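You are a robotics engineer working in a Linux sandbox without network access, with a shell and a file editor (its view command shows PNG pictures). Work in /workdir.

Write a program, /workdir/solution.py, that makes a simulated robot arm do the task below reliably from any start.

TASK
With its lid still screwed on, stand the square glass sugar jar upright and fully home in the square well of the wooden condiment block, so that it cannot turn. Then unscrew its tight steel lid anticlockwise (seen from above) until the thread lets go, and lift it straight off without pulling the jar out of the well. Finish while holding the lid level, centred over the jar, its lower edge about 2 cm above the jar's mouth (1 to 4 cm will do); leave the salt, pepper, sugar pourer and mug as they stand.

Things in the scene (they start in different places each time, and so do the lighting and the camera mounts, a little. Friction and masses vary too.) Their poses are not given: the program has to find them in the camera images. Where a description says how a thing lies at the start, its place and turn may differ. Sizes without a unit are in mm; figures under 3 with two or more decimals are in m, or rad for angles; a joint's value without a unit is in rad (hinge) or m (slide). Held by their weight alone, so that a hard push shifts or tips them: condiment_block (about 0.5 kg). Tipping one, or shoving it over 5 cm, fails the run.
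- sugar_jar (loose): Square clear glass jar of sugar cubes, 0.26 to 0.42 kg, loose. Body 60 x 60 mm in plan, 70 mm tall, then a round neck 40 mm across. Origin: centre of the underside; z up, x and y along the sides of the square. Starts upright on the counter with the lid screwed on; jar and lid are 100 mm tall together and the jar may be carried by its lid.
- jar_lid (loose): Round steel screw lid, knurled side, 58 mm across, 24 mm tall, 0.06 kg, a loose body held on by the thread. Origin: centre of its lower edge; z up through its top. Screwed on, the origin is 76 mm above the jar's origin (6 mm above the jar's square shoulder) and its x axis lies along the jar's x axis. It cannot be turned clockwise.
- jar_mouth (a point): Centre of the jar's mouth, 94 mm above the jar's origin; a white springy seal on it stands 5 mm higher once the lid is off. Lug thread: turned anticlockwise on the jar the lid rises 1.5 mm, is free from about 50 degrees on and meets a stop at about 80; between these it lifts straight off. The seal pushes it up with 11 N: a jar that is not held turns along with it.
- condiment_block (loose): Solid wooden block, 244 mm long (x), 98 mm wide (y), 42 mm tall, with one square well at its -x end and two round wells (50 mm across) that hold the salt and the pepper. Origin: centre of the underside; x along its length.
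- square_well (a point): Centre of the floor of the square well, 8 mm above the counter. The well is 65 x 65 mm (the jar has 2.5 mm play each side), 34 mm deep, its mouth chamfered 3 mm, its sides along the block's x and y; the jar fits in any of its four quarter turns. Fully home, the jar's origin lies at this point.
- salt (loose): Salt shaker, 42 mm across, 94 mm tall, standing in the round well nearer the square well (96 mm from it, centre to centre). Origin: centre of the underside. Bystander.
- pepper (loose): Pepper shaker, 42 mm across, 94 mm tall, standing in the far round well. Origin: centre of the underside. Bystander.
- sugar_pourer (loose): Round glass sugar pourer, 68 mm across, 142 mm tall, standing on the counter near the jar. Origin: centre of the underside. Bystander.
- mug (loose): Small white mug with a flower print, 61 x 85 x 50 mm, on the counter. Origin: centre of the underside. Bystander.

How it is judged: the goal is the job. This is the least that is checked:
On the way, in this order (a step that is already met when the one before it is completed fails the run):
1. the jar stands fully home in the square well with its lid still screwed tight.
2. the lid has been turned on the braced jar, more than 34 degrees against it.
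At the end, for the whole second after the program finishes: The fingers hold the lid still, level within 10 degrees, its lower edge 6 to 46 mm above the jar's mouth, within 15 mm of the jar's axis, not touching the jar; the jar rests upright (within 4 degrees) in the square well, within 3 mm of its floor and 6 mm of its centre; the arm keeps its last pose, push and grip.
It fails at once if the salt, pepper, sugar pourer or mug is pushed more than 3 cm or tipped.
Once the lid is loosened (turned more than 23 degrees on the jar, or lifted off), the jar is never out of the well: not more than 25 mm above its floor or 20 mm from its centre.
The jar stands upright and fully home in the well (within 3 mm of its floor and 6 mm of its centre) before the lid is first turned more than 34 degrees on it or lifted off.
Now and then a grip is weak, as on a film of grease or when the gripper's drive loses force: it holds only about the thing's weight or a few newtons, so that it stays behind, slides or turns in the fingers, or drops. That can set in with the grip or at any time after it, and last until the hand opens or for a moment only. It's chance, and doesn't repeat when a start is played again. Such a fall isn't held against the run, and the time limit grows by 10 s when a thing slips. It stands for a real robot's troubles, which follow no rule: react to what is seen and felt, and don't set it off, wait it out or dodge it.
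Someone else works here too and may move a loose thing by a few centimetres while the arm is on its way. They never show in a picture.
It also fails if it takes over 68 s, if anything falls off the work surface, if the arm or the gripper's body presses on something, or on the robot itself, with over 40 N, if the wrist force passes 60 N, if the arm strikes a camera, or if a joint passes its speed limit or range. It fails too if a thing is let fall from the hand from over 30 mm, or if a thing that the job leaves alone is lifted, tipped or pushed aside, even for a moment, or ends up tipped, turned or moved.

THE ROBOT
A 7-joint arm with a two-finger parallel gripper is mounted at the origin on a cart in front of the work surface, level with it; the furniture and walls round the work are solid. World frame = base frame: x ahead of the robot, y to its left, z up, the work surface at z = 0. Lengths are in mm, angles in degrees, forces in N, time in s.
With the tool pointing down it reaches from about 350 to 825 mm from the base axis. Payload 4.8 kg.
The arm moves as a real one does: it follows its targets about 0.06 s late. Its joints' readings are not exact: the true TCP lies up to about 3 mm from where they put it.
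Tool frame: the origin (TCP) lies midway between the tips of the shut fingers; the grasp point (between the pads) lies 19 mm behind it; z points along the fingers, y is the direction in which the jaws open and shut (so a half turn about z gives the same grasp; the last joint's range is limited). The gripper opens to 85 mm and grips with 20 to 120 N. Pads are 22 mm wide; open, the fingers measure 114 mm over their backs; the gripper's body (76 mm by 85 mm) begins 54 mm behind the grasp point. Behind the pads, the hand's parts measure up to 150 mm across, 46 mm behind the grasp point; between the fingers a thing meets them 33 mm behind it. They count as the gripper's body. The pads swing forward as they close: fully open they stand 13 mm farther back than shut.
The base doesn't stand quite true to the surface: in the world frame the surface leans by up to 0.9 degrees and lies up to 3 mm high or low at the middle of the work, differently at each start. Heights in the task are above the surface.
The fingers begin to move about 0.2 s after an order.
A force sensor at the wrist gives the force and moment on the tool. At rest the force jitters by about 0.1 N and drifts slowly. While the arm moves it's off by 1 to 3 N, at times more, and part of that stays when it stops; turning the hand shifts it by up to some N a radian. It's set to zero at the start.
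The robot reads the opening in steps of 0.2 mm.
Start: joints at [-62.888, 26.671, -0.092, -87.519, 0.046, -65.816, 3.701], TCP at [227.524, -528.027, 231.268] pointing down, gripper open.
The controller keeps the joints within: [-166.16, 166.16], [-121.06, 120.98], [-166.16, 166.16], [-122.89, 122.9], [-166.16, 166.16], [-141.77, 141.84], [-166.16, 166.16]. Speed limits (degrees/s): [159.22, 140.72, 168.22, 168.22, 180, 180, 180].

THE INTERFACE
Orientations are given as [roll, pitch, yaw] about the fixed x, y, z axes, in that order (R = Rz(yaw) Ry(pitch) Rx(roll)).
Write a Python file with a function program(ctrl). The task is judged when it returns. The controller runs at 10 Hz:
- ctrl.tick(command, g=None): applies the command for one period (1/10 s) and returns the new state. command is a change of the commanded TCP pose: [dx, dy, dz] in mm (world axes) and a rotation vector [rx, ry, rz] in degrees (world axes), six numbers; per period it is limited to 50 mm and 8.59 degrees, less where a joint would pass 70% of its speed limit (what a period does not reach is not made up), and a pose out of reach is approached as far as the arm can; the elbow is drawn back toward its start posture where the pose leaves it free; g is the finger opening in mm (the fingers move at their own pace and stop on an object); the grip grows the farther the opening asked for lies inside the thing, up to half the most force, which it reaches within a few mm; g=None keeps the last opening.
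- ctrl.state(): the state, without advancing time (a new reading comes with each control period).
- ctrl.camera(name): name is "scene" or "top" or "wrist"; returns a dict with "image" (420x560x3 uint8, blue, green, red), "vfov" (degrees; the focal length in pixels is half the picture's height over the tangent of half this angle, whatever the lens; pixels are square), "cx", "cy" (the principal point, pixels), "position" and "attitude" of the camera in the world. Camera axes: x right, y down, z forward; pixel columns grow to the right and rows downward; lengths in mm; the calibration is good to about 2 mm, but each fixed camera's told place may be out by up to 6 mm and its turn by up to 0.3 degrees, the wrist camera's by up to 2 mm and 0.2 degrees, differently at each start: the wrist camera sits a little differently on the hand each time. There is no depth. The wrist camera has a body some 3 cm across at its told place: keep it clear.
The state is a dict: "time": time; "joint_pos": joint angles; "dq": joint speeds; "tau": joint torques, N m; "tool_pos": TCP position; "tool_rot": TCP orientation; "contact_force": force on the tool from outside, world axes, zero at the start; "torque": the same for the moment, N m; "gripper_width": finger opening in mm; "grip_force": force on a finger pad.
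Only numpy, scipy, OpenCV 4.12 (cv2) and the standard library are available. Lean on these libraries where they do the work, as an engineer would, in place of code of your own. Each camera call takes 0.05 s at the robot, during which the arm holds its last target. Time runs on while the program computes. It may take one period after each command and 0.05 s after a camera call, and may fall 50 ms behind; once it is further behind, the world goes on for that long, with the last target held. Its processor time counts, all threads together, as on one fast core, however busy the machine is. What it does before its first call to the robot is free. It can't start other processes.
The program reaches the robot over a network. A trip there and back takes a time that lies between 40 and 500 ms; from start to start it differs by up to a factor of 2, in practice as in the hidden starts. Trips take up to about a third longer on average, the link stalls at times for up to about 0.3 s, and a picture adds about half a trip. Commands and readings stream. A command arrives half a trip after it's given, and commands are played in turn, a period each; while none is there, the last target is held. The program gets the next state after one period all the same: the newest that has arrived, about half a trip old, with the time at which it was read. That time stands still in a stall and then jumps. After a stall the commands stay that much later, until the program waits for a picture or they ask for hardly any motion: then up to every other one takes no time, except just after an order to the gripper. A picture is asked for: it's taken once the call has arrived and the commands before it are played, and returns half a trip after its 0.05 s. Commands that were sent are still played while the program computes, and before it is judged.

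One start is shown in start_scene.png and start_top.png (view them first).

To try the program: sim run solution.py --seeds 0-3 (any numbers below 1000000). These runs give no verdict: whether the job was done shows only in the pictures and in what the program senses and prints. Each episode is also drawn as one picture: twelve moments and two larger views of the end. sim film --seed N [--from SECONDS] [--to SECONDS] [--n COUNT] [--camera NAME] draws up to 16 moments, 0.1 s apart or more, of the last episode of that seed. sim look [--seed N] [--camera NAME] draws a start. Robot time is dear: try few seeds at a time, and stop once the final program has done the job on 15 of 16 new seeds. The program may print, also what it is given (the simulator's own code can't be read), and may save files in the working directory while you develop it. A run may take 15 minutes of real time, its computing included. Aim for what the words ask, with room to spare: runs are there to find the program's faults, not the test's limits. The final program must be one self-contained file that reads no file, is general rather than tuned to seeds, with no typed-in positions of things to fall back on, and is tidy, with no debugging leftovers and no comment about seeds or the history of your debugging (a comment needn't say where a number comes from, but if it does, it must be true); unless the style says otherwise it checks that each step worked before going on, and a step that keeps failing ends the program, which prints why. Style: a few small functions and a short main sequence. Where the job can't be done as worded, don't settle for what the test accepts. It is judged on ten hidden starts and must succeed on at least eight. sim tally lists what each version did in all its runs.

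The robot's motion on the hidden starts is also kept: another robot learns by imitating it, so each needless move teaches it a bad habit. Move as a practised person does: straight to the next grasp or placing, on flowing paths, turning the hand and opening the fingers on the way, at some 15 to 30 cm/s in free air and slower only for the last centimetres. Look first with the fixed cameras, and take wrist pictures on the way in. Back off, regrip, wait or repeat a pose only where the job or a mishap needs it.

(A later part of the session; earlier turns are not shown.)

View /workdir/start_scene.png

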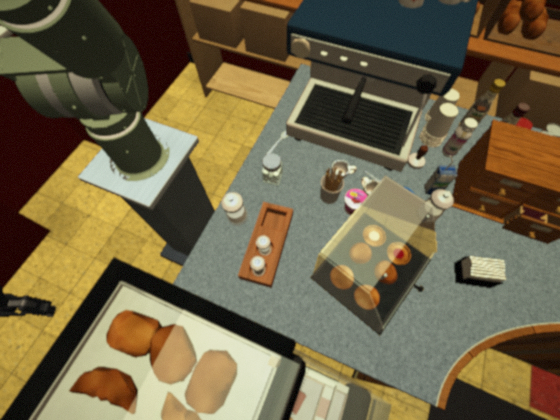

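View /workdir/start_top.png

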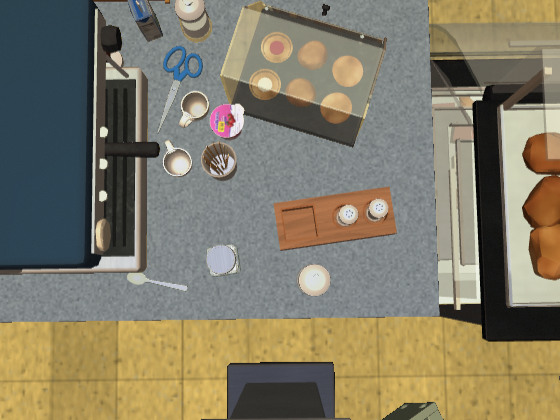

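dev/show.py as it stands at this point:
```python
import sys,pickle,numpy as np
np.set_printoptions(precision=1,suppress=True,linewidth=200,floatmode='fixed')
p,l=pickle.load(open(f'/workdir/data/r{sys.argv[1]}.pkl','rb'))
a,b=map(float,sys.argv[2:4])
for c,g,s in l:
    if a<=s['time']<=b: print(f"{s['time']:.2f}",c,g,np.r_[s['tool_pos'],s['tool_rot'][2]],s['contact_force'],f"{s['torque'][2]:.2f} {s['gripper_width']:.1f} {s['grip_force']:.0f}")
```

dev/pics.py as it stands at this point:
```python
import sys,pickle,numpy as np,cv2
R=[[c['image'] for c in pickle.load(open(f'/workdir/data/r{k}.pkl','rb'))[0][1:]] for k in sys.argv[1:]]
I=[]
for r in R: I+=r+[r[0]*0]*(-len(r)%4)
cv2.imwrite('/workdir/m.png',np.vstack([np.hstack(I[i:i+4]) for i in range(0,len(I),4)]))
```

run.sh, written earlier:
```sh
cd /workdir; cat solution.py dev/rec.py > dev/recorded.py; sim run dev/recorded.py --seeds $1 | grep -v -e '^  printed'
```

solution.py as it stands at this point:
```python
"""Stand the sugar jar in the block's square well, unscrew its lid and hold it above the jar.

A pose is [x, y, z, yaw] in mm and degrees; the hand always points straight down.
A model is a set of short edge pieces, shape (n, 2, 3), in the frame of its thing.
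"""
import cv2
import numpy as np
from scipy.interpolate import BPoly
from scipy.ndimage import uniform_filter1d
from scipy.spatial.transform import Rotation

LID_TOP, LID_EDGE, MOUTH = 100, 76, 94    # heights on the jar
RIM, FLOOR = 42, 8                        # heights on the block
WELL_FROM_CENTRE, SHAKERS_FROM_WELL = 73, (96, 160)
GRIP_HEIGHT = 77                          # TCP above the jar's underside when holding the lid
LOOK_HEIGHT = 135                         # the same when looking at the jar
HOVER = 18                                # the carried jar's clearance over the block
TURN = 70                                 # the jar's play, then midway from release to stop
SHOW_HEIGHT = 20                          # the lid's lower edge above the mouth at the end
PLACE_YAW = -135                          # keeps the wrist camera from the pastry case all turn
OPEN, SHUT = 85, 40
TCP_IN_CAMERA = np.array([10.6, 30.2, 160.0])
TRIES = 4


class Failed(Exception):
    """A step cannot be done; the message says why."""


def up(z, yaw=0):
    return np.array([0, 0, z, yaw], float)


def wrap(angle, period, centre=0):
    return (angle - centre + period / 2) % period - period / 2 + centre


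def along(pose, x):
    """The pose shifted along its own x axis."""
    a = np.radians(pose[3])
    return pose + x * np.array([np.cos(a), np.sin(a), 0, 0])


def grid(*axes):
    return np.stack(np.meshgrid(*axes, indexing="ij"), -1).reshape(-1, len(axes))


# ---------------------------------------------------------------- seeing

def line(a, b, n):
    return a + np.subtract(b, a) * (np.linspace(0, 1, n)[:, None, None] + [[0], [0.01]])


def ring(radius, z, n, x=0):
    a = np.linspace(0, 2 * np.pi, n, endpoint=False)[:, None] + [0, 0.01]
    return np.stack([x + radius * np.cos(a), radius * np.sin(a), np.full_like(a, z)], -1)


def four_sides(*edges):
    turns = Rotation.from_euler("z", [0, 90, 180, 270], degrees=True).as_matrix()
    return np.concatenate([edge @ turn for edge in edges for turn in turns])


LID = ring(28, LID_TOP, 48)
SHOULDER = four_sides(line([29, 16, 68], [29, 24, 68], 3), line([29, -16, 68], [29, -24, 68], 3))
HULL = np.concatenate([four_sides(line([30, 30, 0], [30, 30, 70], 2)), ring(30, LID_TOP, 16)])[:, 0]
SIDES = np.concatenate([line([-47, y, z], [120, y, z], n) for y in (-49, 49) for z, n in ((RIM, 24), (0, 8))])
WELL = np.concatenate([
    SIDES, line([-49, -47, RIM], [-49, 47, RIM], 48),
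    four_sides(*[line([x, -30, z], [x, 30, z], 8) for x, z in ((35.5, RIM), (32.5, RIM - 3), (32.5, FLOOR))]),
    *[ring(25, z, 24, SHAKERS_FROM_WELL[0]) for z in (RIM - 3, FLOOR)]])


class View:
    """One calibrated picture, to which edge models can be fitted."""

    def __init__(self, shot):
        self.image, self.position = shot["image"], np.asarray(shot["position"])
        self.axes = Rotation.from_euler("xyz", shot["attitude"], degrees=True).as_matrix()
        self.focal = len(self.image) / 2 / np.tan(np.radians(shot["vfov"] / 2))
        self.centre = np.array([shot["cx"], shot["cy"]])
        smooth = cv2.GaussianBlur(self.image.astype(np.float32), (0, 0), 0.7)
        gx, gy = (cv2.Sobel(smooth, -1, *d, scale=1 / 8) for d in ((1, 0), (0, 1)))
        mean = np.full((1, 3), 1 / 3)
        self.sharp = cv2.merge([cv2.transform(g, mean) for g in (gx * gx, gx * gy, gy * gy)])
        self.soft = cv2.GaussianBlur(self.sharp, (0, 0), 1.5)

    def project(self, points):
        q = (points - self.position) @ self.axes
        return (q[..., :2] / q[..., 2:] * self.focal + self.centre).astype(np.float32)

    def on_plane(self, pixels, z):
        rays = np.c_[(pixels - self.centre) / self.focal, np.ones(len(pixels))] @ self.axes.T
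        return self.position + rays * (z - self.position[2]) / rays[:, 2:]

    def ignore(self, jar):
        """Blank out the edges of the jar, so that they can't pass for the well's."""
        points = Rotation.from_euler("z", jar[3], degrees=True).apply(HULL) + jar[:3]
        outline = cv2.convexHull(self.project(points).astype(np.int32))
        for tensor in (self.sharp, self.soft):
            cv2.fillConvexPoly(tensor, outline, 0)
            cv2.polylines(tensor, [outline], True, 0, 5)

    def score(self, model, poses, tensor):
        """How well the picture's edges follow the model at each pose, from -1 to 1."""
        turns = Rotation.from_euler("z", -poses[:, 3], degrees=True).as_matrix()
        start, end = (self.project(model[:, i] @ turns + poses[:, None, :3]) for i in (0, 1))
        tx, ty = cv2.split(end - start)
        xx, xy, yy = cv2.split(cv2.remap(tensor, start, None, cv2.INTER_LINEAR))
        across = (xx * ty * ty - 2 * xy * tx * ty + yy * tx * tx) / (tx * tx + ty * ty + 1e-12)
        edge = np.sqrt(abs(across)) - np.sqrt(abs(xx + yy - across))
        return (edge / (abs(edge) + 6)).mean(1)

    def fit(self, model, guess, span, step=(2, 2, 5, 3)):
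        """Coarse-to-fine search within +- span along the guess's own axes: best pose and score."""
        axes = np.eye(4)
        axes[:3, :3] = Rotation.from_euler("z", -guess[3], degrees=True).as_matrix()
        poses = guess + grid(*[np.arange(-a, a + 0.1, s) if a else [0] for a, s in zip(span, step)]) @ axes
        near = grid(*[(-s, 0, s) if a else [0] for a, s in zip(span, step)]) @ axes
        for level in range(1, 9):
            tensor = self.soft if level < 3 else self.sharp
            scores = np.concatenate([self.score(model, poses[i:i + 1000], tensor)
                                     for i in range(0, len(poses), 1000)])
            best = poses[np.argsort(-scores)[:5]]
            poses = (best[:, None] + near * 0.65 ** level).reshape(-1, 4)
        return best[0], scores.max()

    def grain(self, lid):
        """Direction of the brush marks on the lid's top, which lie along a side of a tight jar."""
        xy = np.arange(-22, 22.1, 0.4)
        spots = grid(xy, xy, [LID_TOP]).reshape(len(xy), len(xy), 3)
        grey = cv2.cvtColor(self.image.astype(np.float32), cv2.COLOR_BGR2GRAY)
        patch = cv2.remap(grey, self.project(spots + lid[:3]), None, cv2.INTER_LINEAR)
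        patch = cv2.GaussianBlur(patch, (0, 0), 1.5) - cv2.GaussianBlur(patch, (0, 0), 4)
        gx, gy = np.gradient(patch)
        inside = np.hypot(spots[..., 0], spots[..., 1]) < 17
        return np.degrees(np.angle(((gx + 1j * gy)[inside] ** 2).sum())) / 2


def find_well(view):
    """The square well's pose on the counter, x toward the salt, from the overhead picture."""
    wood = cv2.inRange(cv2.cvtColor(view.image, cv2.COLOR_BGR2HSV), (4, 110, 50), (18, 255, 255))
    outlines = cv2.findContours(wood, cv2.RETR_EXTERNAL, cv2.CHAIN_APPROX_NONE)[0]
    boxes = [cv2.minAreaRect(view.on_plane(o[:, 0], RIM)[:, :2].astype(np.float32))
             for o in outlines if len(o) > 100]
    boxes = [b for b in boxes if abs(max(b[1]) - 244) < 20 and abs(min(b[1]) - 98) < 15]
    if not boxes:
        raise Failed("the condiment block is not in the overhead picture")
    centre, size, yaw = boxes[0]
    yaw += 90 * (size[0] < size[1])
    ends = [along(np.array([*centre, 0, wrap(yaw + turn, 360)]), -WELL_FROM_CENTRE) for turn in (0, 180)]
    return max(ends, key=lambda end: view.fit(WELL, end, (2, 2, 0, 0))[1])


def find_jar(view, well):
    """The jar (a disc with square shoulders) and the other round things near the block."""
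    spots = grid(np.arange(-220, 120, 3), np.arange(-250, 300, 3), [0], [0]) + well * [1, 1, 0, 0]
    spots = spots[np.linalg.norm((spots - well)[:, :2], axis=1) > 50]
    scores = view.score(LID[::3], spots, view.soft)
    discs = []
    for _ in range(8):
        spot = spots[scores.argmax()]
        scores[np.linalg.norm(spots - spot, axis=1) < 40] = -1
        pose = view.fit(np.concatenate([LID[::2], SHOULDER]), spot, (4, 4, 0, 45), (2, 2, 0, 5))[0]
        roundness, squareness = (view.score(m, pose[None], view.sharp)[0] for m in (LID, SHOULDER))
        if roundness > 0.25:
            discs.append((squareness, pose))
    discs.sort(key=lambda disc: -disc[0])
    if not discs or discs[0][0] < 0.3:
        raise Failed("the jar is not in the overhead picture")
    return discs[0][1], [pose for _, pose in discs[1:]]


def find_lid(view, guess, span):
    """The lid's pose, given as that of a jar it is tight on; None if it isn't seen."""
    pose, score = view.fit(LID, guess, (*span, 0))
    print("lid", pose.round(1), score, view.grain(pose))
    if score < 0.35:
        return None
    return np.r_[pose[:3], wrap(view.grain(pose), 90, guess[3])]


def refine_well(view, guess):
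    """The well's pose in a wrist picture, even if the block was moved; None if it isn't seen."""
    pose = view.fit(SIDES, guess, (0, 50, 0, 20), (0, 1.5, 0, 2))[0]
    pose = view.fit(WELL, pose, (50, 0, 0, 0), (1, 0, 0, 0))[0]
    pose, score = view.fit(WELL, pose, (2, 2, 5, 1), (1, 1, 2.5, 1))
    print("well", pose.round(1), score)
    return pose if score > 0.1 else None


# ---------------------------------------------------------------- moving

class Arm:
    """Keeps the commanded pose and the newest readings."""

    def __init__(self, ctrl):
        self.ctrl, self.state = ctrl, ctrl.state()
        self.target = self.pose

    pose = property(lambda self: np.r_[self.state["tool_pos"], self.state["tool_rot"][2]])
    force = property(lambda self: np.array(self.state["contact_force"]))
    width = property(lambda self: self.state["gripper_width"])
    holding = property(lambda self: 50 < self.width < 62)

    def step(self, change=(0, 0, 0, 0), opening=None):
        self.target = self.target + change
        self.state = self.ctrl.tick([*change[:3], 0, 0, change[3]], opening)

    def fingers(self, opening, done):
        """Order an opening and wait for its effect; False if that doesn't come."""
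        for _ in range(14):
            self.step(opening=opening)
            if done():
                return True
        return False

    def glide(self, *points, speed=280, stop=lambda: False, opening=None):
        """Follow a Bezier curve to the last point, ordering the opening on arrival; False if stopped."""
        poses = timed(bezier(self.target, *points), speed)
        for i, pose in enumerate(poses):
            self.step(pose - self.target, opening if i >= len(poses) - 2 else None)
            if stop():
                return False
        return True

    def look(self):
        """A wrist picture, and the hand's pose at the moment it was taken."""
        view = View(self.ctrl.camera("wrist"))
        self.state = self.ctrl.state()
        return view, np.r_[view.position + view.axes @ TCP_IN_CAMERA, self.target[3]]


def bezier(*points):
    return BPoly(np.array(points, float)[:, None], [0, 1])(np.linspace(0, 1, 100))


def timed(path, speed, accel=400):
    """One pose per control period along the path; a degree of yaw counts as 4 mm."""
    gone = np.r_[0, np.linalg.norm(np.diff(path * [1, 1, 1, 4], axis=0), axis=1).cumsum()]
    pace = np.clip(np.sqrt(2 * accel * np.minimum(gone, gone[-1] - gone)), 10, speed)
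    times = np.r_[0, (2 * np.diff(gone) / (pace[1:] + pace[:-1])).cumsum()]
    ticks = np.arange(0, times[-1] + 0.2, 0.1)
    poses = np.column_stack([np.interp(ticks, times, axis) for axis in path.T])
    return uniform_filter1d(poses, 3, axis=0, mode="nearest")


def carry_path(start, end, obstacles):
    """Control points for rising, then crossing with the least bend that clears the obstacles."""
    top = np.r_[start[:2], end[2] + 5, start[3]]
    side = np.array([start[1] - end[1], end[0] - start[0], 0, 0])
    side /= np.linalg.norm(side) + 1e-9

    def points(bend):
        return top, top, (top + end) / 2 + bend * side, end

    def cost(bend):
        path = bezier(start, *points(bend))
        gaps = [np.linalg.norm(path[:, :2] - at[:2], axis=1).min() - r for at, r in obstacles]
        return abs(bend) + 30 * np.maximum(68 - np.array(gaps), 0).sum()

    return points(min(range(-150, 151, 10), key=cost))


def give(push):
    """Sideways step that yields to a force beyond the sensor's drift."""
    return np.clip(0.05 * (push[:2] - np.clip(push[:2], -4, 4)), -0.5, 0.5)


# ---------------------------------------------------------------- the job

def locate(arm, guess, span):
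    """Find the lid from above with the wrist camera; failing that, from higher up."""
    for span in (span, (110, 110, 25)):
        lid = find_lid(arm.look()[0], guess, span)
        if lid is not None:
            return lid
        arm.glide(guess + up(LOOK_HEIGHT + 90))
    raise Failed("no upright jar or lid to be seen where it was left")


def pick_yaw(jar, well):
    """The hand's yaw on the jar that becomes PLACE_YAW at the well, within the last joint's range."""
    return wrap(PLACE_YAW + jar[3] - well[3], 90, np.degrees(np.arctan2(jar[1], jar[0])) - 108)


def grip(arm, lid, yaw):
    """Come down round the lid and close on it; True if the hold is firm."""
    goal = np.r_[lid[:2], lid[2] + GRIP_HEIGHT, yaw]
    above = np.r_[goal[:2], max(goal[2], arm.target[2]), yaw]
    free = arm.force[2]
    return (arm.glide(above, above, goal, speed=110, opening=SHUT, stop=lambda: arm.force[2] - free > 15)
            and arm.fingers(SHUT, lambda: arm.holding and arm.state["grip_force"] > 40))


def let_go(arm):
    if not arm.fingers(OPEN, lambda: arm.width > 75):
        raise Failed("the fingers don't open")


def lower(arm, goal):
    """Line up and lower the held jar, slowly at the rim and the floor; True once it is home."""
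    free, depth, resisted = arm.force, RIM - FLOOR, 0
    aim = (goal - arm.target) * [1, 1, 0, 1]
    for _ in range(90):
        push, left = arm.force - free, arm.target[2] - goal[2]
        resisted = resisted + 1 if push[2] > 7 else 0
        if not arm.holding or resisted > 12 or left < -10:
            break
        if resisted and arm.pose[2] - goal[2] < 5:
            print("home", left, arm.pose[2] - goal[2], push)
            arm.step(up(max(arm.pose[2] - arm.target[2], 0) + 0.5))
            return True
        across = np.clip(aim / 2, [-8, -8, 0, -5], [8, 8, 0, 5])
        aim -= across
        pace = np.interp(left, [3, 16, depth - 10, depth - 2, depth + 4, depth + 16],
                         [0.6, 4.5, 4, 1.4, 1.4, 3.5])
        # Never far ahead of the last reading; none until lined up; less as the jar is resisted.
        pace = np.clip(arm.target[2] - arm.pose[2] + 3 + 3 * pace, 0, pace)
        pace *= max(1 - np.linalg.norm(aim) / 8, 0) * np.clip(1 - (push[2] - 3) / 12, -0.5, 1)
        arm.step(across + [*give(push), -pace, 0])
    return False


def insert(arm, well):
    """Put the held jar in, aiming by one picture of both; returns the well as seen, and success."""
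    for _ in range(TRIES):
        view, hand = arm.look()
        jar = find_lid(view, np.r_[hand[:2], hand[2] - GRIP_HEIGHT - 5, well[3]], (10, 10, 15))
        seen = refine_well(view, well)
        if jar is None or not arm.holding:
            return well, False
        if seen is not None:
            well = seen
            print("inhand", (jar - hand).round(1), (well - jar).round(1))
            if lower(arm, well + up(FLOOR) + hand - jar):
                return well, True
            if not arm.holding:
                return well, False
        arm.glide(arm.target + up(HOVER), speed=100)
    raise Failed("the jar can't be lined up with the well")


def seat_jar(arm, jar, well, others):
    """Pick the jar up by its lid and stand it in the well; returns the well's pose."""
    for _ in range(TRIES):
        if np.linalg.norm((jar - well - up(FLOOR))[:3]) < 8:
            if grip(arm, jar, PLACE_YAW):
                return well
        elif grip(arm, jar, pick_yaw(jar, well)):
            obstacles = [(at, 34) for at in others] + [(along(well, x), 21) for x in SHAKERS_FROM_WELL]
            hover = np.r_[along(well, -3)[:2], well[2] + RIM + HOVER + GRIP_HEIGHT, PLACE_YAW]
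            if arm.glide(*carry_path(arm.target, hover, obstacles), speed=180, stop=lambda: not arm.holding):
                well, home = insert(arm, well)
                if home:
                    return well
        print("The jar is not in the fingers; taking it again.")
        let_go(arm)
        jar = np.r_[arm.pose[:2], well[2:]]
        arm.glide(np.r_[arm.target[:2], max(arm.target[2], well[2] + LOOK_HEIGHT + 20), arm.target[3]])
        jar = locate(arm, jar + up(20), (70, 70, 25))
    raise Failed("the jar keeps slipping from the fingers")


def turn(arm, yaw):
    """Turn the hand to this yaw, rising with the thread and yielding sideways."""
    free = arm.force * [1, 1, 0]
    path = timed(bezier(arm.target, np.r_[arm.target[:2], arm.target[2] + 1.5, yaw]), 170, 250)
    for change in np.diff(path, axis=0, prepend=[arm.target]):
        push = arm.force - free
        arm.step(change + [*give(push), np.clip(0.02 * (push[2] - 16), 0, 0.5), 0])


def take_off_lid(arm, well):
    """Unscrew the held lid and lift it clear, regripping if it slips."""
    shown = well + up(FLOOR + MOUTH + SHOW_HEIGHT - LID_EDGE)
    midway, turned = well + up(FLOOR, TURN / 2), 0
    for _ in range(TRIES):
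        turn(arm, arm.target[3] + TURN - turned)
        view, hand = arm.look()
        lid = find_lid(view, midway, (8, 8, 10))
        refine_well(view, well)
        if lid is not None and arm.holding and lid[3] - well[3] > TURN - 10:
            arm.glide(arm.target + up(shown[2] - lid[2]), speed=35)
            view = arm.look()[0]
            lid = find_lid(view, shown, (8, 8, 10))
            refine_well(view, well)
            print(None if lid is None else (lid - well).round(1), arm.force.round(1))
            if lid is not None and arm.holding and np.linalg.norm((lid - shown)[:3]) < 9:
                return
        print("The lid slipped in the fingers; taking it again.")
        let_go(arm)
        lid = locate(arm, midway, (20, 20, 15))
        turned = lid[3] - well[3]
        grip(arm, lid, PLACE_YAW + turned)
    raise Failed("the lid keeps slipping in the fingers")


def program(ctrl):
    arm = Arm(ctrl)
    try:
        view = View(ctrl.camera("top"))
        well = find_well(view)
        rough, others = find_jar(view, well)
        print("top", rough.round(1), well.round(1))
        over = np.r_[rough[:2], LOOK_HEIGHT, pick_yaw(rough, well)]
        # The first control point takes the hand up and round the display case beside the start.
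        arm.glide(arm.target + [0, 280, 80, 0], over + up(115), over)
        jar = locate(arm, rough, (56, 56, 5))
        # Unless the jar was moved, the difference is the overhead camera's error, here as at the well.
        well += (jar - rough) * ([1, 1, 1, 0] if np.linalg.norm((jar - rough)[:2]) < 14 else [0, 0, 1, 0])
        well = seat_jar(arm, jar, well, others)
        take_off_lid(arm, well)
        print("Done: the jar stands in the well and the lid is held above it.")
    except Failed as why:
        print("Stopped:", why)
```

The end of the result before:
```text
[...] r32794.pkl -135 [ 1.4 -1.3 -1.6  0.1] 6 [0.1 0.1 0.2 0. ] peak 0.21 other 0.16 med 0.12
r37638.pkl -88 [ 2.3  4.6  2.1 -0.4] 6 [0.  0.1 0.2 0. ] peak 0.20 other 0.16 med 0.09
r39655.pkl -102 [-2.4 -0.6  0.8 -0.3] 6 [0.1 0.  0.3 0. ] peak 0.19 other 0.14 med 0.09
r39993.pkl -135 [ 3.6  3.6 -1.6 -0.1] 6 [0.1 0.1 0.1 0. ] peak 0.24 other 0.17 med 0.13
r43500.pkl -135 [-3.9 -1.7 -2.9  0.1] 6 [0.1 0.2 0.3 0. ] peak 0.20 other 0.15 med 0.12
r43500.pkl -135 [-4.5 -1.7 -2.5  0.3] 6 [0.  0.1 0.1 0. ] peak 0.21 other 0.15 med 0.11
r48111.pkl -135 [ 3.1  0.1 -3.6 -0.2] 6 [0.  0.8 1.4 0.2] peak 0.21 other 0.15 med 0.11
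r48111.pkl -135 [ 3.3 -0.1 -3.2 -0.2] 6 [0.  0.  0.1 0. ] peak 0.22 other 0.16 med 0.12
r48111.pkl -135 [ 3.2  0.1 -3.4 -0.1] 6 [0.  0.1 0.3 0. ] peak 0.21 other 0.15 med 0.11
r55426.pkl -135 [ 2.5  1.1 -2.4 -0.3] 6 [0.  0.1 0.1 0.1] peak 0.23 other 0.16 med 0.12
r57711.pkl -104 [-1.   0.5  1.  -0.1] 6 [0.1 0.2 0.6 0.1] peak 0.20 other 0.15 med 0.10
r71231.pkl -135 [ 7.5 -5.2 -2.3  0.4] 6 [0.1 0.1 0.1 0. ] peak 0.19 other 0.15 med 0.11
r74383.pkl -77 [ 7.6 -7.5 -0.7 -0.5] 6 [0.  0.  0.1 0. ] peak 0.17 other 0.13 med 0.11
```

```bash
cd /workdir; python3 - <<'E'
s=open('solution.py').read()
s=s.replace("score > 0.1 else","score > 0.14 else").replace("(50, 0, 0, 0), (1, 0, 0, 0)","(45, 0, 0, 0), (1, 0, 0, 0)")
s=s.replace("the hand always points straight down.","the hand points down, and may lean about\nits jaw axis, which keeps the pads square on the lid.")
s=s.replace("PLACE_YAW = -135 ","PLACE_YAW = -142 ")
s=s.replace("TRIES = 4\n","""MACHINE_CORNER = (467, 250)               # of the espresso machine, level with the arm's wrist
TRIES = 4
""")
s=s.replace("        self.target = self.pose\n","        self.target, self.lean = self.pose, 0.0\n")
a=s.index("    def step(");b=s.index("    def fingers(")
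s=s[:a]+'''    def step(self, change=(0, 0, 0, 0), opening=None, tilt=0):
        before = Rotation.from_euler("yz", [self.lean, self.target[3]], degrees=True)
        self.target, self.lean = self.target + change, self.lean + tilt
        after = Rotation.from_euler("yz", [self.lean, self.target[3]], degrees=True)
        self.state = self.ctrl.tick([*change[:3], *(after * before.inv()).as_rotvec(degrees=True)], opening)

'''+s[b:]
a=s.index("    def glide(");b=s.index("    def look(")
s=s[:a]+'''    def glide(self, *points, speed=280, stop=lambda: False, opening=None, lean=None):
        """Follow a Bezier curve to the last point, ordering the opening on arrival; False if stopped."""
        poses = timed(bezier(self.target, *points), speed)
        tilt = 0 if lean is None else (lean - self.lean) / len(poses)
        for i, pose in enumerate(poses):
            self.step(pose - self.target, opening if i >= len(poses) - 2 else None, tilt)
            if stop():
                return False
        return True

'''+s[b:]
s=s.replace('''def grip(arm, lid, yaw):''','''def lean_for(pose):
    """The least lean at which the wrist's sideways link keeps 3 cm from the espresso machine."""
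    for lean in range(17):
        x, y = along(pose, 370 * np.sin(np.radians(lean)))[:2]
        corner = (complex(*MACHINE_CORNER) - complex(x, y)) * np.exp(-1j * (np.arctan2(y, x) + 0.1))
        if np.hypot(max(corner.real - 44, 0), max(corner.imag - 150, 0)) > 30:
            return lean
    raise Failed("the jar stands too close to the espresso machine")


def grip(arm, lid, yaw):''')
s=s.replace('''    return (arm.glide(above, above, goal, speed=110, opening=SHUT, stop=lambda: arm.force[2] - free > 15)
''','''    return (arm.glide(above, above, goal, speed=110, opening=SHUT, lean=lean_for(goal),
                      stop=lambda: arm.force[2] - free > 15)
''')
s=s.replace("over + up(115), over)","over + up(115), over, lean=lean_for(over))")
a=s.index("def insert(");b=s.index("def seat_jar(")
s=s[:a]+'''def hover(well):
    return np.r_[well[:2], well[2] + RIM + HOVER + GRIP_HEIGHT, PLACE_YAW]


def insert(arm, well):
    """Put the held jar in, aiming by one picture of both; returns the well as seen, and success."""
    for _ in range(TRIES):
        view, hand = arm.look()
        jar = find_lid(view, np.r_[hand[:2], hand[2] - GRIP_HEIGHT - 5, well[3]], (10, 10, 15))
        if jar is None or not arm.holding:
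            return well, False
        view.ignore(jar)
        seen = refine_well(view, well)
        if seen is None:
            arm.glide(arm.target + up(30))
            continue
        well = seen
        print("inhand", (jar - hand).round(1), (well - jar).round(1))
        if np.linalg.norm((well - jar)[:2]) < 15:
            if lower(arm, well + up(FLOOR) + hand - jar):
                return well, True
            if not arm.holding:
                return well, False
        arm.glide(np.r_[arm.target[:2], hover(well)[2:]], hover(well), speed=120)
    raise Failed("the jar can't be lined up with the well")


'''+s[b:]
s=s.replace('''            hover = np.r_[along(well, -3)[:2], well[2] + RIM + HOVER + GRIP_HEIGHT, PLACE_YAW]
''','').replace("carry_path(arm.target, hover, obstacles)","carry_path(arm.target, hover(well), obstacles)")
s=s.replace('''        print("top", rough.round(1), well.round(1))
''','').replace("        # The first control","        print('top', rough.round(1), well.round(1), lean_for(over))\n        # The first control")
open('solution.py','w').write(s)
E
python3 - <<'E'
from solution import *
for x in (425,450,475,500,525):
  r=[]
  for y in (50,80,110,135,165):
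    o=[]
    for yaw in (-135,-95,-50):
      try:o.append(lean_for(np.array([x,y,0,yaw])))
      except Failed:o.append(99)
    r.append(o)
  print(x,r)
E
bash dev/run.sh 7-10 | grep -v drawn
```

```text
425 [[0, 0, 0], [0, 0, 0], [0, 0, 0], [0, 0, 0], [0, 0, 0]]
450 [[0, 0, 0], [2, 3, 4], [3, 7, 9], [3, 11, 13], [4, 15, 99]]
475 [[0, 0, 0], [4, 3, 3], [8, 7, 8], [8, 11, 12], [9, 16, 99]]
500 [[0, 0, 0], [3, 2, 2], [11, 6, 7], [14, 10, 11], [14, 15, 16]]
525 [[0, 0, 0], [1, 1, 1], [10, 5, 6], [16, 9, 10], [99, 14, 15]]
seed 7: stopped at 13.25 s: the force at the wrist passed 60 N (13.25 s, 0.35 s of it while the program computed)
  peaks (forces smoothed over 0.04 s; joint_speed as a share of its limit): {'wrist_N': 60.78, 'joint_speed': 0.38}
    top [445.6  87.4   0.    3.1] [569.4 -65.2   0.  -97.7] 2
    lid [448.8  88.5   5.6   3.1] 0.57708025 -85.71785
    lid [573.5 -64.6  62.9 -97.7] 0.6133822 72.89813
    well [572.6 -64.9   1.4 -97.9] 0.20951849
    inhand [  1.3   0.4 -80.1  34.9] [ -0.8  -0.3 -61.4   9.2]
    lid [572.8 -65.7  56.9 -97.9] 0.5975898 73.23983
    well [569.1 -65.7   2.  -96.9] 0.2148817
    inhand [  1.3   0.5 -80.1  35.2] [ -3.7   0.1 -54.8   9.8]
    REC 48111
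seed 8: ran (18.21 s, 0.44 s of it while the program computed)
  peaks (forces smoothed over 0.04 s; joint_speed as a share of its limit): {'wrist_N': 29.45, 'joint_speed': 0.24}
    top [427.6  65.    0.   -2.7] [576.3 -27.1   0.  -81.8] 0
    lid [430.6  68.5   2.6  -2.7] 0.7078852 88.08694
    lid [579.9 -22.6  65.1 -81.8] 0.7539835 7.8827167
    well [580.1 -23.7   0.9 -82.1] 0.2624996
    inhand [ -0.3  -1.  -77.3  59.9] [  0.2  -1.1 -64.2   0.1]
    home -0.585377218509521 1.6471956590688706 [-1.15928204  1.32619771  9.16403576]
    lid [580.1 -25.7  10.  -47.1] 0.7115996 76.577576
    well [578.7 -22.9   2.2 -81.7] 0.22893102
    lid [581.7 -24.5  51.  -82.1] 0.7285721 76.87423
    well [578.2 -23.9   2.2 -81.6] 0.24563257
    [  1.6  -0.7  50.1 -21.1] [-0.2  0.9 -0.6]
    Done: the jar stands in the well and the lid is held above it.
    REC 39993
seed 9: ran (16.22 s, 0.42 s of it while the program computed)
  peaks (forces smoothed over 0.04 s; joint_speed as a share of its limit): {'wrist_N': 33.11, 'joint_speed': 0.39}
    top [451.6 -68.4   0.   22.1] [583.    2.3   0.  -82.1] 0
    lid [446.  -71.    3.1  22.1] 0.63057214 -66.74446
    lid [577.3   2.3  64.  -82.1] 0.7266152 -82.00028
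    well [579.2   0.8   0.6 -82.2] 0.21009484
    inhand [ -0.    1.1 -77.3  60. ] [  1.9  -1.5 -63.3  -0.2]
    home -1.219274484607567 0.6141986855116812 [-2.16802     1.48989473 14.03375715]
    lid [577.8  -2.5   9.3 -47.2] 0.67127043 -13.650977
    well [578.8   0.1   2.  -82.2] 0.19512814
    lid [579.7  -0.2  50.6 -82.2] 0.68257076 -13.697055
    well [577.9  -0.1   2.1 -82.2] 0.19706629
    [  0.5  -1.   50.  -21.5] [-0.2 -0.7 -0.7]
    Done: the jar stands in the well and the lid is held above it.
    REC 43500
seed 10: ran (17.67 s, 0.44 s of it while the program computed)
  peaks (forces smoothed over 0.04 s; joint_speed as a share of its limit): {'wrist_N': 55.7, 'joint_speed': 0.29}
    top [465.1 113.3   0.   34.9] [ 607.4  -99.6    0.  -100.2] 8
    lid [467.9 111.8   4.4  34.9] 0.53570205 -54.763683
    lid [ 610.7 -103.1   64.8 -100.2] 0.6282565 78.16895
    well [ 612.  -103.4    0.6 -100.1] 0.25058118
    inhand [  1.3  -0.5 -77.1  40.2] [  1.3  -0.3 -64.2   1.7]
    home -0.5915778854158305 1.5922640722444044 [-1.51693846  0.76054069 11.8423979 ]
    lid [ 609.7 -103.3   11.8  -65.1] 0.5903431 -30.126364
    well [ 608.3 -100.4    0.7  -99.4] 0.20921674
    lid [ 612.3 -102.1   49.5 -100.1] 0.5653314 -29.824928
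    well [ 607.9 -100.6    0.4  -99.3] 0.23798394
    [  0.3   1.3  48.9 -19.7] [-0.2  0.1 -0.6]
    Done: the jar stands in the well and the lid is held above it.
    REC 60834
4 run
```

```bash
cd /workdir; python3 dev/show.py 48111 4.5 20;echo; python3 dev/show.py 60834 11 20; python3 dev/pics.py 48111 60834
```

View /workdir/m.png

```text
4.55 [ 448.0   88.2  127.5 -130.3] None [ 446.8   87.8  136.6 -130.9] [-0.3 -2.9  0.4] -0.01 85.4 0
4.64 [ 448.6   88.4  118.5 -130.1] None [ 448.6   87.8  135.6 -130.6] [-0.7 -2.9  0.3] -0.00 85.4 0
4.75 [ 448.7   88.5  107.8 -130.0] None [ 450.7   88.1  130.2 -130.3] [-0.7 -3.1  0.3] -0.01 85.4 0
4.85 [ 448.8   88.5   97.5 -130.0] None [ 453.8   89.2  121.6 -130.1] [-0.7 -3.2 -0.3] 0.00 85.4 0
4.94 [ 448.8   88.5   89.5 -130.0] None [ 455.3   89.7  111.1 -130.0] [-0.2 -3.1  0.5] -0.00 85.4 0
5.04 [ 448.8   88.5   84.8 -130.0] None [ 451.4   88.8   98.0 -130.0] [-0.0 -2.6 -0.4] -0.01 85.4 0
5.14 [ 448.8   88.5   82.9 -130.0] 40 [ 448.2   88.0   88.4 -130.0] [-0.4 -3.5 -0.6] -0.00 85.4 0
5.25 [ 448.8   88.5   82.6 -130.0] 40 [ 447.9   87.9   83.2 -130.0] [-0.0 -3.6 -0.1] -0.01 85.4 0
5.35 [ 448.8   88.5   82.6 -130.0] 40 [ 448.6   88.0   82.5 -130.0] [-0.4 -3.6 -0.1] -0.01 85.4 0
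5.45 [ 448.8   88.5   82.6 -130.0] 40 [ 448.4   87.9   82.6 -130.0] [-0.1 -3.0  0.1] -0.02 79.9 0
5.55 [ 448.8   88.5   82.6 -130.0] 40 [ 447.7   87.6   82.8 -130.0] [-0.4 -3.0 -0.1] -0.01 66.2 0
5.64 [ 448.8   88.5   82.6 -130.0] 40 [ 447.1   87.4   83.0 -130.0] [ 2.2 -2.5 10.3] -0.02 55.5 61
5.75 [ 448.8   88.5   83.5 -130.0] None [ 446.3   87.2   83.2 -130.0] [ 2.2 -2.7 10.6] -0.02 55.5 61
5.85 [ 448.8   88.5   86.8 -130.0] None [ 445.6   87.1   83.3 -130.0] [ 1.6 -2.7 10.4] -0.03 55.5 61
5.94 [ 448.9   88.4   93.6 -130.0] None [ 445.9   87.1   83.8 -130.0] [-0.8 -3.2 -4.5] -0.01 55.5 64
6.04 [ 449.4   88.0  104.4 -130.0] None [ 445.6   87.2   85.0 -130.0] [-0.0 -3.0 -4.2] -0.01 55.5 64
6.15 [ 452.0   85.6  118.0 -130.2] None [ 445.0   86.9   89.4 -130.0] [-0.2 -2.7 -5.2] -0.00 55.5 64
6.23 [ 458.4   79.8  130.4 -130.8] None [ 445.6   86.7   97.6 -130.0] [-1.3 -2.4 -4.5] -0.01 55.5 64
6.35 [ 468.3   70.2  138.9 -131.6] None [ 449.6   85.4  115.3 -130.1] [-0.8 -3.6 -3.5] 0.00 55.5 64
6.44 [ 480.2   58.4  142.7 -132.6] None [ 456.1   83.2  130.2 -130.3] [-0.9 -1.5 -3.6] -0.06 54.6 70
6.54 [ 492.2   45.8  144.2 -133.7] None [ 467.2   75.9  142.5 -130.9] [-0.9 -1.9 -4.1] -0.00 54.6 70
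6.64 [ 503.9   32.8  144.7 -134.8] None [ 480.6   64.3  149.7 -131.9] [ 1.3 -3.1 -1.9] -0.01 54.6 70
6.75 [ 515.3   19.5  144.7 -135.8] None [ 493.9   50.1  151.5 -133.2] [-1.1 -4.4 -3.6] -0.01 54.6 70
6.85 [ 526.3    5.9  144.5 -136.9] None [ 504.8   36.8  150.3 -134.3] [-0.0 -4.4 -3.8] 0.01 54.6 70
6.94 [ 536.9   -8.0  144.2 -138.0] None [ 514.8   24.6  149.1 -135.3] [-1.1 -4.2 -3.7] -0.01 54.6 70
7.05 [ 546.9  -22.1  143.8 -139.0] None [ 526.7    9.9  148.6 -136.4] [-1.9 -2.7 -3.2] -0.02 54.6 70
7.14 [ 555.8  -35.6  143.4 -140.0] None [ 536.6   -2.7  148.5 -137.4] [-1.0 -3.6 -3.7] 0.00 54.6 70
7.25 [ 563.0  -47.1  143.0 -140.8] None [ 547.7  -18.0  148.4 -138.5] [-0.6 -3.8 -3.6] -0.01 54.6 70
7.34 [ 567.9  -55.6  142.8 -141.4] None [ 556.2  -31.4  147.8 -139.6] [ 0.2 -3.4 -3.6] -0.01 54.6 70
7.44 [ 570.9  -60.9  142.6 -141.8] None [ 563.5  -45.5  146.0 -140.6] [-0.6 -4.3 -4.6] -0.01 54.6 70
7.53 [ 572.2  -63.3  142.6 -141.9] None [ 567.7  -55.6  143.9 -141.4] [-0.7 -4.0 -4.0] 0.00 54.6 70
7.64 [ 572.6  -64.2  142.6 -142.0] None [ 570.2  -62.9  142.5 -142.0] [ 0.2 -3.9 -4.6] -0.00 54.6 70
8.12 [ 572.0  -64.7  141.1 -137.4] None [ 572.5  -63.9  142.8 -142.1] [-0.8 -3.4 -3.9] -0.00 54.6 70
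8.22 [ 571.6  -65.0  138.6 -135.1] None [ 572.6  -63.7  142.7 -141.5] [-0.3 -3.5 -3.8] -0.02 54.6 70
8.32 [ 571.5  -65.2  135.8 -133.9] None [ 574.4  -63.5  141.8 -137.5] [-0.5 -3.6 -4.7] -0.00 54.6 70
8.43 [ 571.4  -65.2  133.2 -133.3] None [ 575.9  -63.4  141.0 -135.1] [-0.6 -2.7 -4.3] -0.01 54.6 70
8.52 [ 571.4  -65.3  130.9 -133.0] None [ 575.5  -64.7  139.9 -134.1] [-0.5 -3.3 -3.5] -0.00 54.6 70
8.62 [ 571.3  -65.3  130.9 -132.9] None [ 574.1  -65.8  137.6 -133.4] [-0.5 -3.3 -3.5] -0.00 54.6 70
8.72 [ 571.3  -65.3  128.9 -132.8] None [ 572.6  -65.5  134.7 -133.1] [ 0.1 -3.4 -4.2] -0.01 54.6 70
8.82 [ 571.3  -65.3  127.3 -132.8] None [ 571.9  -65.3  132.9 -132.9] [-0.7 -3.0 -4.0] -0.00 54.6 70
8.93 [ 571.3  -65.3  125.9 -132.8] None [ 572.4  -65.4  130.8 -132.8] [-0.3 -3.4 -4.2] -0.01 54.6 70
9.03 [ 571.3  -65.3  124.5 -132.8] None [ 571.8  -65.4  128.2 -132.8] [-0.3 -2.8 -4.2] -0.00 54.6 70
9.12 [ 571.3  -65.3  123.1 -132.8] None [ 571.5  -65.5  126.4 -132.7] [-0.8 -4.8  4.9] -0.00 54.6 71
9.22 [ 571.3  -65.3  122.4 -132.8] None [ 572.0  -65.6  125.5 -132.7] [-2.7 -5.1 10.3] 0.00 54.6 71
9.32 [ 571.3  -65.3  122.3 -132.8] None [ 572.2  -65.7  124.7 -132.7] [-3.3 -5.5 11.2] 0.00 54.6 72
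9.41 [ 571.3  -65.3  122.4 -132.8] None [ 572.2  -65.7  124.1 -132.7] [-5.1 -8.3 24.1] 0.02 54.6 73
9.52 [ 571.3  -65.4  123.1 -132.8] None [ 572.3  -65.7  124.0 -132.6] [-5.5 -9.7 28.8] 0.02 54.6 74
9.62 [ 571.3  -65.5  123.8 -132.8] None [ 572.3  -65.8  124.0 -132.6] [-5.0 -8.4 26.3] 0.04 54.6 73
9.72 [ 571.3  -65.5  124.5 -132.8] None [ 572.3  -65.7  124.0 -132.6] [-5.0 -8.5 26.3] 0.02 54.6 73
9.82 [ 571.3  -65.6  125.2 -132.8] None [ 572.3  -65.7  123.9 -132.6] [-5.0 -8.5 26.3] 0.03 54.6 73
9.93 [ 571.3  -65.6  125.9 -132.8] None [ 572.3  -65.7  124.0 -132.6] [-5.0 -8.6 26.3] 0.02 54.6 73
10.03 [ 571.3  -65.7  126.6 -132.8] None [ 572.3  -65.7  124.0 -132.6] [-4.9 -8.5 26.3] 0.02 54.6 73
10.12 [ 571.2  -65.8  127.3 -132.8] None [ 572.3  -65.7  123.9 -132.6] [-5.0 -8.3 26.4] 0.01 54.6 73
10.22 [ 571.2  -65.8  128.0 -132.8] None [ 572.3  -65.7  124.0 -132.6] [-4.3 -8.4 25.9] 0.00 54.6 73
10.32 [ 571.2  -65.8  128.7 -132.8] None [ 571.8  -65.8  124.0 -132.6] [-0.9 -7.8 20.4] -0.05 54.6 73
10.43 [ 571.2  -65.8  128.9 -133.0] None [ 571.1  -65.9  123.9 -132.6] [-0.4 -6.3 12.8] -0.05 54.6 72
10.52 [ 571.3  -65.8  129.7 -133.7] None [ 570.7  -65.9  123.9 -132.6] [ 0.2 -6.2 11.3] -0.05 54.6 72
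10.62 [ 571.3  -65.8  131.4 -135.4] None [ 570.4  -66.3  123.9 -132.6] [ 0.1 -6.1 11.2] -0.04 54.6 72
10.72 [ 571.4  -65.7  133.8 -137.6] None [ 569.6  -67.8  124.1 -133.4] [ 0.8 -2.5  4.0] 0.03 54.6 71
10.82 [ 571.7  -65.5  136.1 -139.7] None [ 567.3  -69.1  125.1 -135.2] [ 2.7 -2.6  1.8] 0.04 54.6 70
10.92 [ 572.1  -65.2  137.6 -141.2] None [ 567.0  -68.9  127.8 -137.2] [-1.5 -4.2 -4.3] 0.00 54.6 70
11.03 [ 572.5  -65.0  138.3 -141.8] None [ 567.5  -68.7  131.0 -139.5] [ 0.5 -2.8 -3.9] -0.00 54.6 70
11.12 [ 572.6  -64.9  138.4 -142.0] None [ 568.2  -67.7  133.2 -140.9] [-1.1 -3.0 -4.9] -0.00 54.6 70
11.37 [ 570.2  -65.5  137.4 -137.1] None [ 572.2  -65.9  138.0 -141.9] [-0.5 -3.7 -4.3] -0.00 54.6 70
11.69 [ 569.0  -65.8  135.5 -134.6] None [ 572.7  -65.2  138.9 -142.0] [-0.4 -4.0 -4.1] -0.01 54.6 70
11.78 [ 568.4  -66.0  133.2 -133.4] None [ 572.9  -65.2  139.2 -141.0] [-1.3 -4.4 -5.2] -0.00 54.6 70
11.89 [ 568.0  -66.0  131.1 -132.8] None [ 574.8  -63.4  140.3 -136.8] [-0.6 -2.2 -4.0] -0.02 54.6 70
11.93 [ 567.9  -66.1  131.1 -132.5] None [ 574.9  -63.0  140.5 -135.9] [ 0.5 -3.3 -3.7] -0.01 54.6 70
12.08 [ 567.8  -66.1  131.1 -132.3] None [ 571.9  -64.3  137.8 -133.5] [-0.1 -3.4 -4.2] -0.02 54.6 70
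12.18 [ 567.8  -66.1  129.2 -132.3] None [ 570.0  -65.3  135.5 -132.9] [-0.5 -3.2 -4.2] -0.01 54.6 70
12.28 [ 567.8  -66.1  127.8 -132.2] None [ 569.1  -65.7  134.7 -132.5] [ 0.0 -3.2 -4.2] 0.00 54.6 70
12.39 [ 567.8  -66.1  127.5 -132.2] None [ 569.4  -66.2  134.2 -132.4] [-0.4 -3.1 -3.6] 0.00 54.6 70
12.49 [ 567.7  -66.1  127.0 -132.2] None [ 569.3  -66.4  132.0 -132.3] [-0.6 -3.1 -3.7] -0.01 54.6 70
12.59 [ 567.7  -66.1  125.7 -132.2] None [ 568.1  -66.5  129.0 -132.3] [-0.4 -3.1 -4.9] -0.01 54.6 70
12.68 [ 567.7  -66.1  124.3 -132.2] None [ 567.5  -66.5  127.3 -132.2] [-0.0 -2.6 -4.1] -0.01 54.6 70
12.78 [ 567.7  -66.1  122.9 -132.2] None [ 567.8  -66.5  126.9 -132.2] [-0.3 -2.7 -3.7] -0.00 54.6 70
12.88 [ 567.7  -66.1  121.5 -132.2] None [ 568.7  -66.6  126.6 -132.2] [-0.8 -3.4 -0.1] -0.00 54.6 70
12.98 [ 567.7  -66.1  120.0 -132.2] None [ 568.7  -66.7  125.6 -132.2] [-1.9 -5.1 10.7] -0.01 54.6 72
13.09 [ 567.7  -66.1  120.0 -132.2] None [ 568.8  -66.8  124.3 -132.1] [-4.7 -7.8 25.4] 0.00 54.6 73

11.07 [ 610.7 -102.9   88.7 -140.3] None [ 610.9 -103.3   91.4 -140.3] [ 1.8  2.0 -4.1] -0.06 55.3 64
11.17 [ 610.7 -102.9   88.1 -140.3] None [ 611.0 -103.4   90.7 -140.3] [ 2.3  2.2 -3.8] -0.08 55.3 64
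11.27 [ 610.7 -102.9   87.5 -140.3] None [ 611.0 -103.4   89.9 -140.3] [ 2.1  2.0 -4.0] -0.06 55.3 64
11.37 [ 610.7 -102.9   86.9 -140.3] None [ 611.0 -103.4   89.1 -140.3] [ 2.0  2.0 -4.0] -0.08 55.3 64
11.47 [ 610.7 -102.9   86.3 -140.3] None [ 611.0 -103.4   88.4 -140.3] [ 2.3  2.0 -4.1] -0.08 55.3 64
11.57 [ 610.7 -102.9   85.7 -140.3] None [ 610.9 -103.4   87.7 -140.3] [ 2.5  2.2 -3.0] -0.08 55.3 64
11.67 [ 610.7 -102.9   85.1 -140.3] None [ 611.1 -103.4   87.3 -140.3] [0.8 3.0 7.9] -0.04 55.3 65
11.77 [ 610.7 -102.9   87.8 -140.3] None [ 611.4 -103.5   87.2 -140.3] [ 0.5  2.9 10.7] -0.03 55.3 66
11.87 [ 610.7 -102.9   87.8 -140.1] None [ 611.6 -103.6   86.9 -140.3] [ 1.1  2.7 10.7] -0.04 55.3 66
11.97 [ 610.7 -102.9   87.8 -139.5] None [ 611.7 -103.6   86.8 -140.3] [ 0.6  3.1 10.7] -0.01 55.3 66
12.07 [ 610.7 -102.9   87.9 -138.4] None [ 611.8 -103.8   86.8 -140.2] [ 0.2  3.2 10.7] -0.02 55.3 66
12.18 [ 610.7 -102.9   87.9 -136.6] None [ 612.2 -103.9   86.6 -139.7] [ 0.3  2.8 11.3] -0.04 55.3 66
12.28 [ 610.7 -102.9   87.9 -134.2] None [ 612.7 -104.0   86.2 -138.6] [ 2.0  1.7 10.9] -0.11 55.3 66
12.38 [ 610.7 -102.9   88.0 -131.2] None [ 612.3 -103.8   85.7 -136.8] [ 3.6  1.9 19.1] -0.17 55.3 66
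12.47 [ 610.7 -102.9   88.1 -127.6] None [ 612.1 -103.9   85.4 -134.5] [ 5.5  2.7 53.1] -0.31 55.3 70
12.57 [ 610.8 -102.9   88.7 -123.6] None [ 611.4 -103.9   85.4 -131.8] [ 5.5  1.1 52.5] -0.36 55.3 70
12.67 [ 610.8 -102.9   89.3 -119.4] None [ 610.0 -103.7   85.4 -128.2] [ 8.5  0.6 48.2] -0.41 55.3 69
12.77 [ 611.0 -102.9   89.9 -115.1] None [ 609.6 -103.6   85.6 -124.3] [ 7.5  0.1 27.3] -0.33 55.3 67
12.88 [ 611.2 -102.9   90.2 -110.9] None [ 608.3 -103.1   85.9 -119.7] [ 5.3 -0.5 10.6] -0.23 55.3 66
12.97 [ 611.2 -102.9   90.3 -106.6] None [ 608.0 -103.0   86.8 -115.8] [ 4.4  0.3 10.6] -0.19 55.3 66
13.07 [ 611.2 -102.9   90.4 -102.4] None [ 608.2 -103.1   88.2 -111.2] [ 2.0  1.7 -4.9] -0.14 55.3 64
13.17 [ 611.2 -102.9   90.5  -98.1] None [ 607.8 -102.8   88.3 -107.3] [ 0.9  1.1 -3.2] -0.12 55.3 64
13.27 [ 611.2 -102.9   90.6  -93.9] None [ 607.8 -102.9   88.2 -103.0] [1.2 0.6 7.2] -0.09 55.3 65
13.38 [ 611.2 -102.9   90.7  -89.6] None [ 608.1 -102.9   88.4  -98.4] [0.2 0.7 7.4] -0.10 55.3 65
13.47 [ 611.2 -102.9   90.8  -85.5] None [ 608.2 -102.9   88.5  -94.2] [ 1.1 -0.6  8.0] -0.09 55.3 65
13.57 [ 611.2 -102.9   90.9  -81.6] None [ 608.2 -102.8   88.6  -90.3] [ 0.3 -0.4  8.1] -0.06 55.3 65
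13.66 [ 611.2 -102.9   90.9  -78.2] None [ 608.3 -102.8   88.7  -86.4] [ 0.1 -0.3  8.9] -0.05 55.3 65
13.77 [ 611.2 -102.9   91.0  -75.4] None [ 608.4 -102.8   88.8  -82.2] [-0.3 -1.0  9.2] -0.04 55.3 66
13.87 [ 611.2 -102.9   91.0  -73.2] None [ 608.4 -102.8   88.8  -78.7] [-0.3 -1.5  9.5] -0.04 55.3 66
13.97 [ 611.2 -102.9   91.1  -71.7] None [ 608.5 -102.8   88.9  -75.9] [-0.7 -1.6  9.4] -0.04 55.3 66
14.07 [ 611.2 -103.0   91.1  -70.8] None [ 608.5 -102.9   88.9  -73.7] [-0.3 -0.3  9.6] -0.04 55.3 66
14.18 [ 611.2 -103.0   91.1  -70.4] None [ 608.5 -103.3   88.9  -72.1] [-0.0  1.1  9.5] -0.03 55.3 66
14.27 [ 611.2 -103.0   91.1  -70.3] None [ 608.6 -103.5   88.9  -71.2] [-1.3  1.4  9.3] -0.01 55.3 66
14.74 [ 611.2 -103.0   91.9  -70.3] None [ 609.2 -105.3   89.0  -70.3] [-0.2  4.2  9.5] -0.10 55.3 65
14.83 [ 611.2 -103.0   93.9  -70.3] None [ 609.2 -105.2   89.0  -70.3] [-0.2  4.2  9.6] -0.10 55.3 65
14.93 [ 611.2 -103.0   97.1  -70.3] None [ 609.0 -105.4   89.4  -70.2] [2.2 3.9 7.9] -0.14 55.3 65
15.03 [ 611.2 -103.0  100.6  -70.3] None [ 608.0 -105.6   90.4  -70.3] [ 0.4  0.7 -1.1] -0.02 55.3 65
15.13 [ 611.2 -103.0  104.1  -70.3] None [ 607.9 -105.2   92.9  -70.4] [ 0.4  0.1 -0.7] -0.01 55.3 65
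15.24 [ 611.2 -103.0  107.6  -70.3] None [ 608.9 -104.3   96.2  -70.4] [-0.9  0.0 -0.8] 0.00 55.3 65
15.33 [ 611.2 -103.0  111.1  -70.3] None [ 609.6 -103.5  100.3  -70.3] [-0.5  0.3 -0.8] -0.01 55.3 65
15.43 [ 611.2 -103.0  114.6  -70.3] None [ 610.5 -103.3  105.8  -70.3] [-0.7  0.2 -0.2] 0.02 55.3 65
15.54 [ 611.2 -103.0  118.1  -70.3] None [ 611.3 -103.4  111.7  -70.2] [ 0.1  0.2 -0.7] -0.00 55.3 65
15.63 [ 611.2 -103.0  121.6  -70.3] None [ 611.6 -103.5  115.7  -70.2] [-0.2 -0.2 -0.4] -0.02 55.3 65
15.72 [ 611.2 -103.0  124.2  -70.3] None [ 611.6 -103.5  118.8  -70.3] [-0.5  0.2 -0.2] -0.00 55.3 65
15.82 [ 611.2 -103.0  125.6  -70.3] None [ 611.4 -103.4  121.7  -70.3] [ 0.5  0.2 -0.7] 0.00 55.3 65
15.93 [ 611.2 -103.0  125.9  -70.3] None [ 611.4 -103.4  124.6  -70.3] [-0.3  0.1 -0.4] -0.00 55.3 65
```

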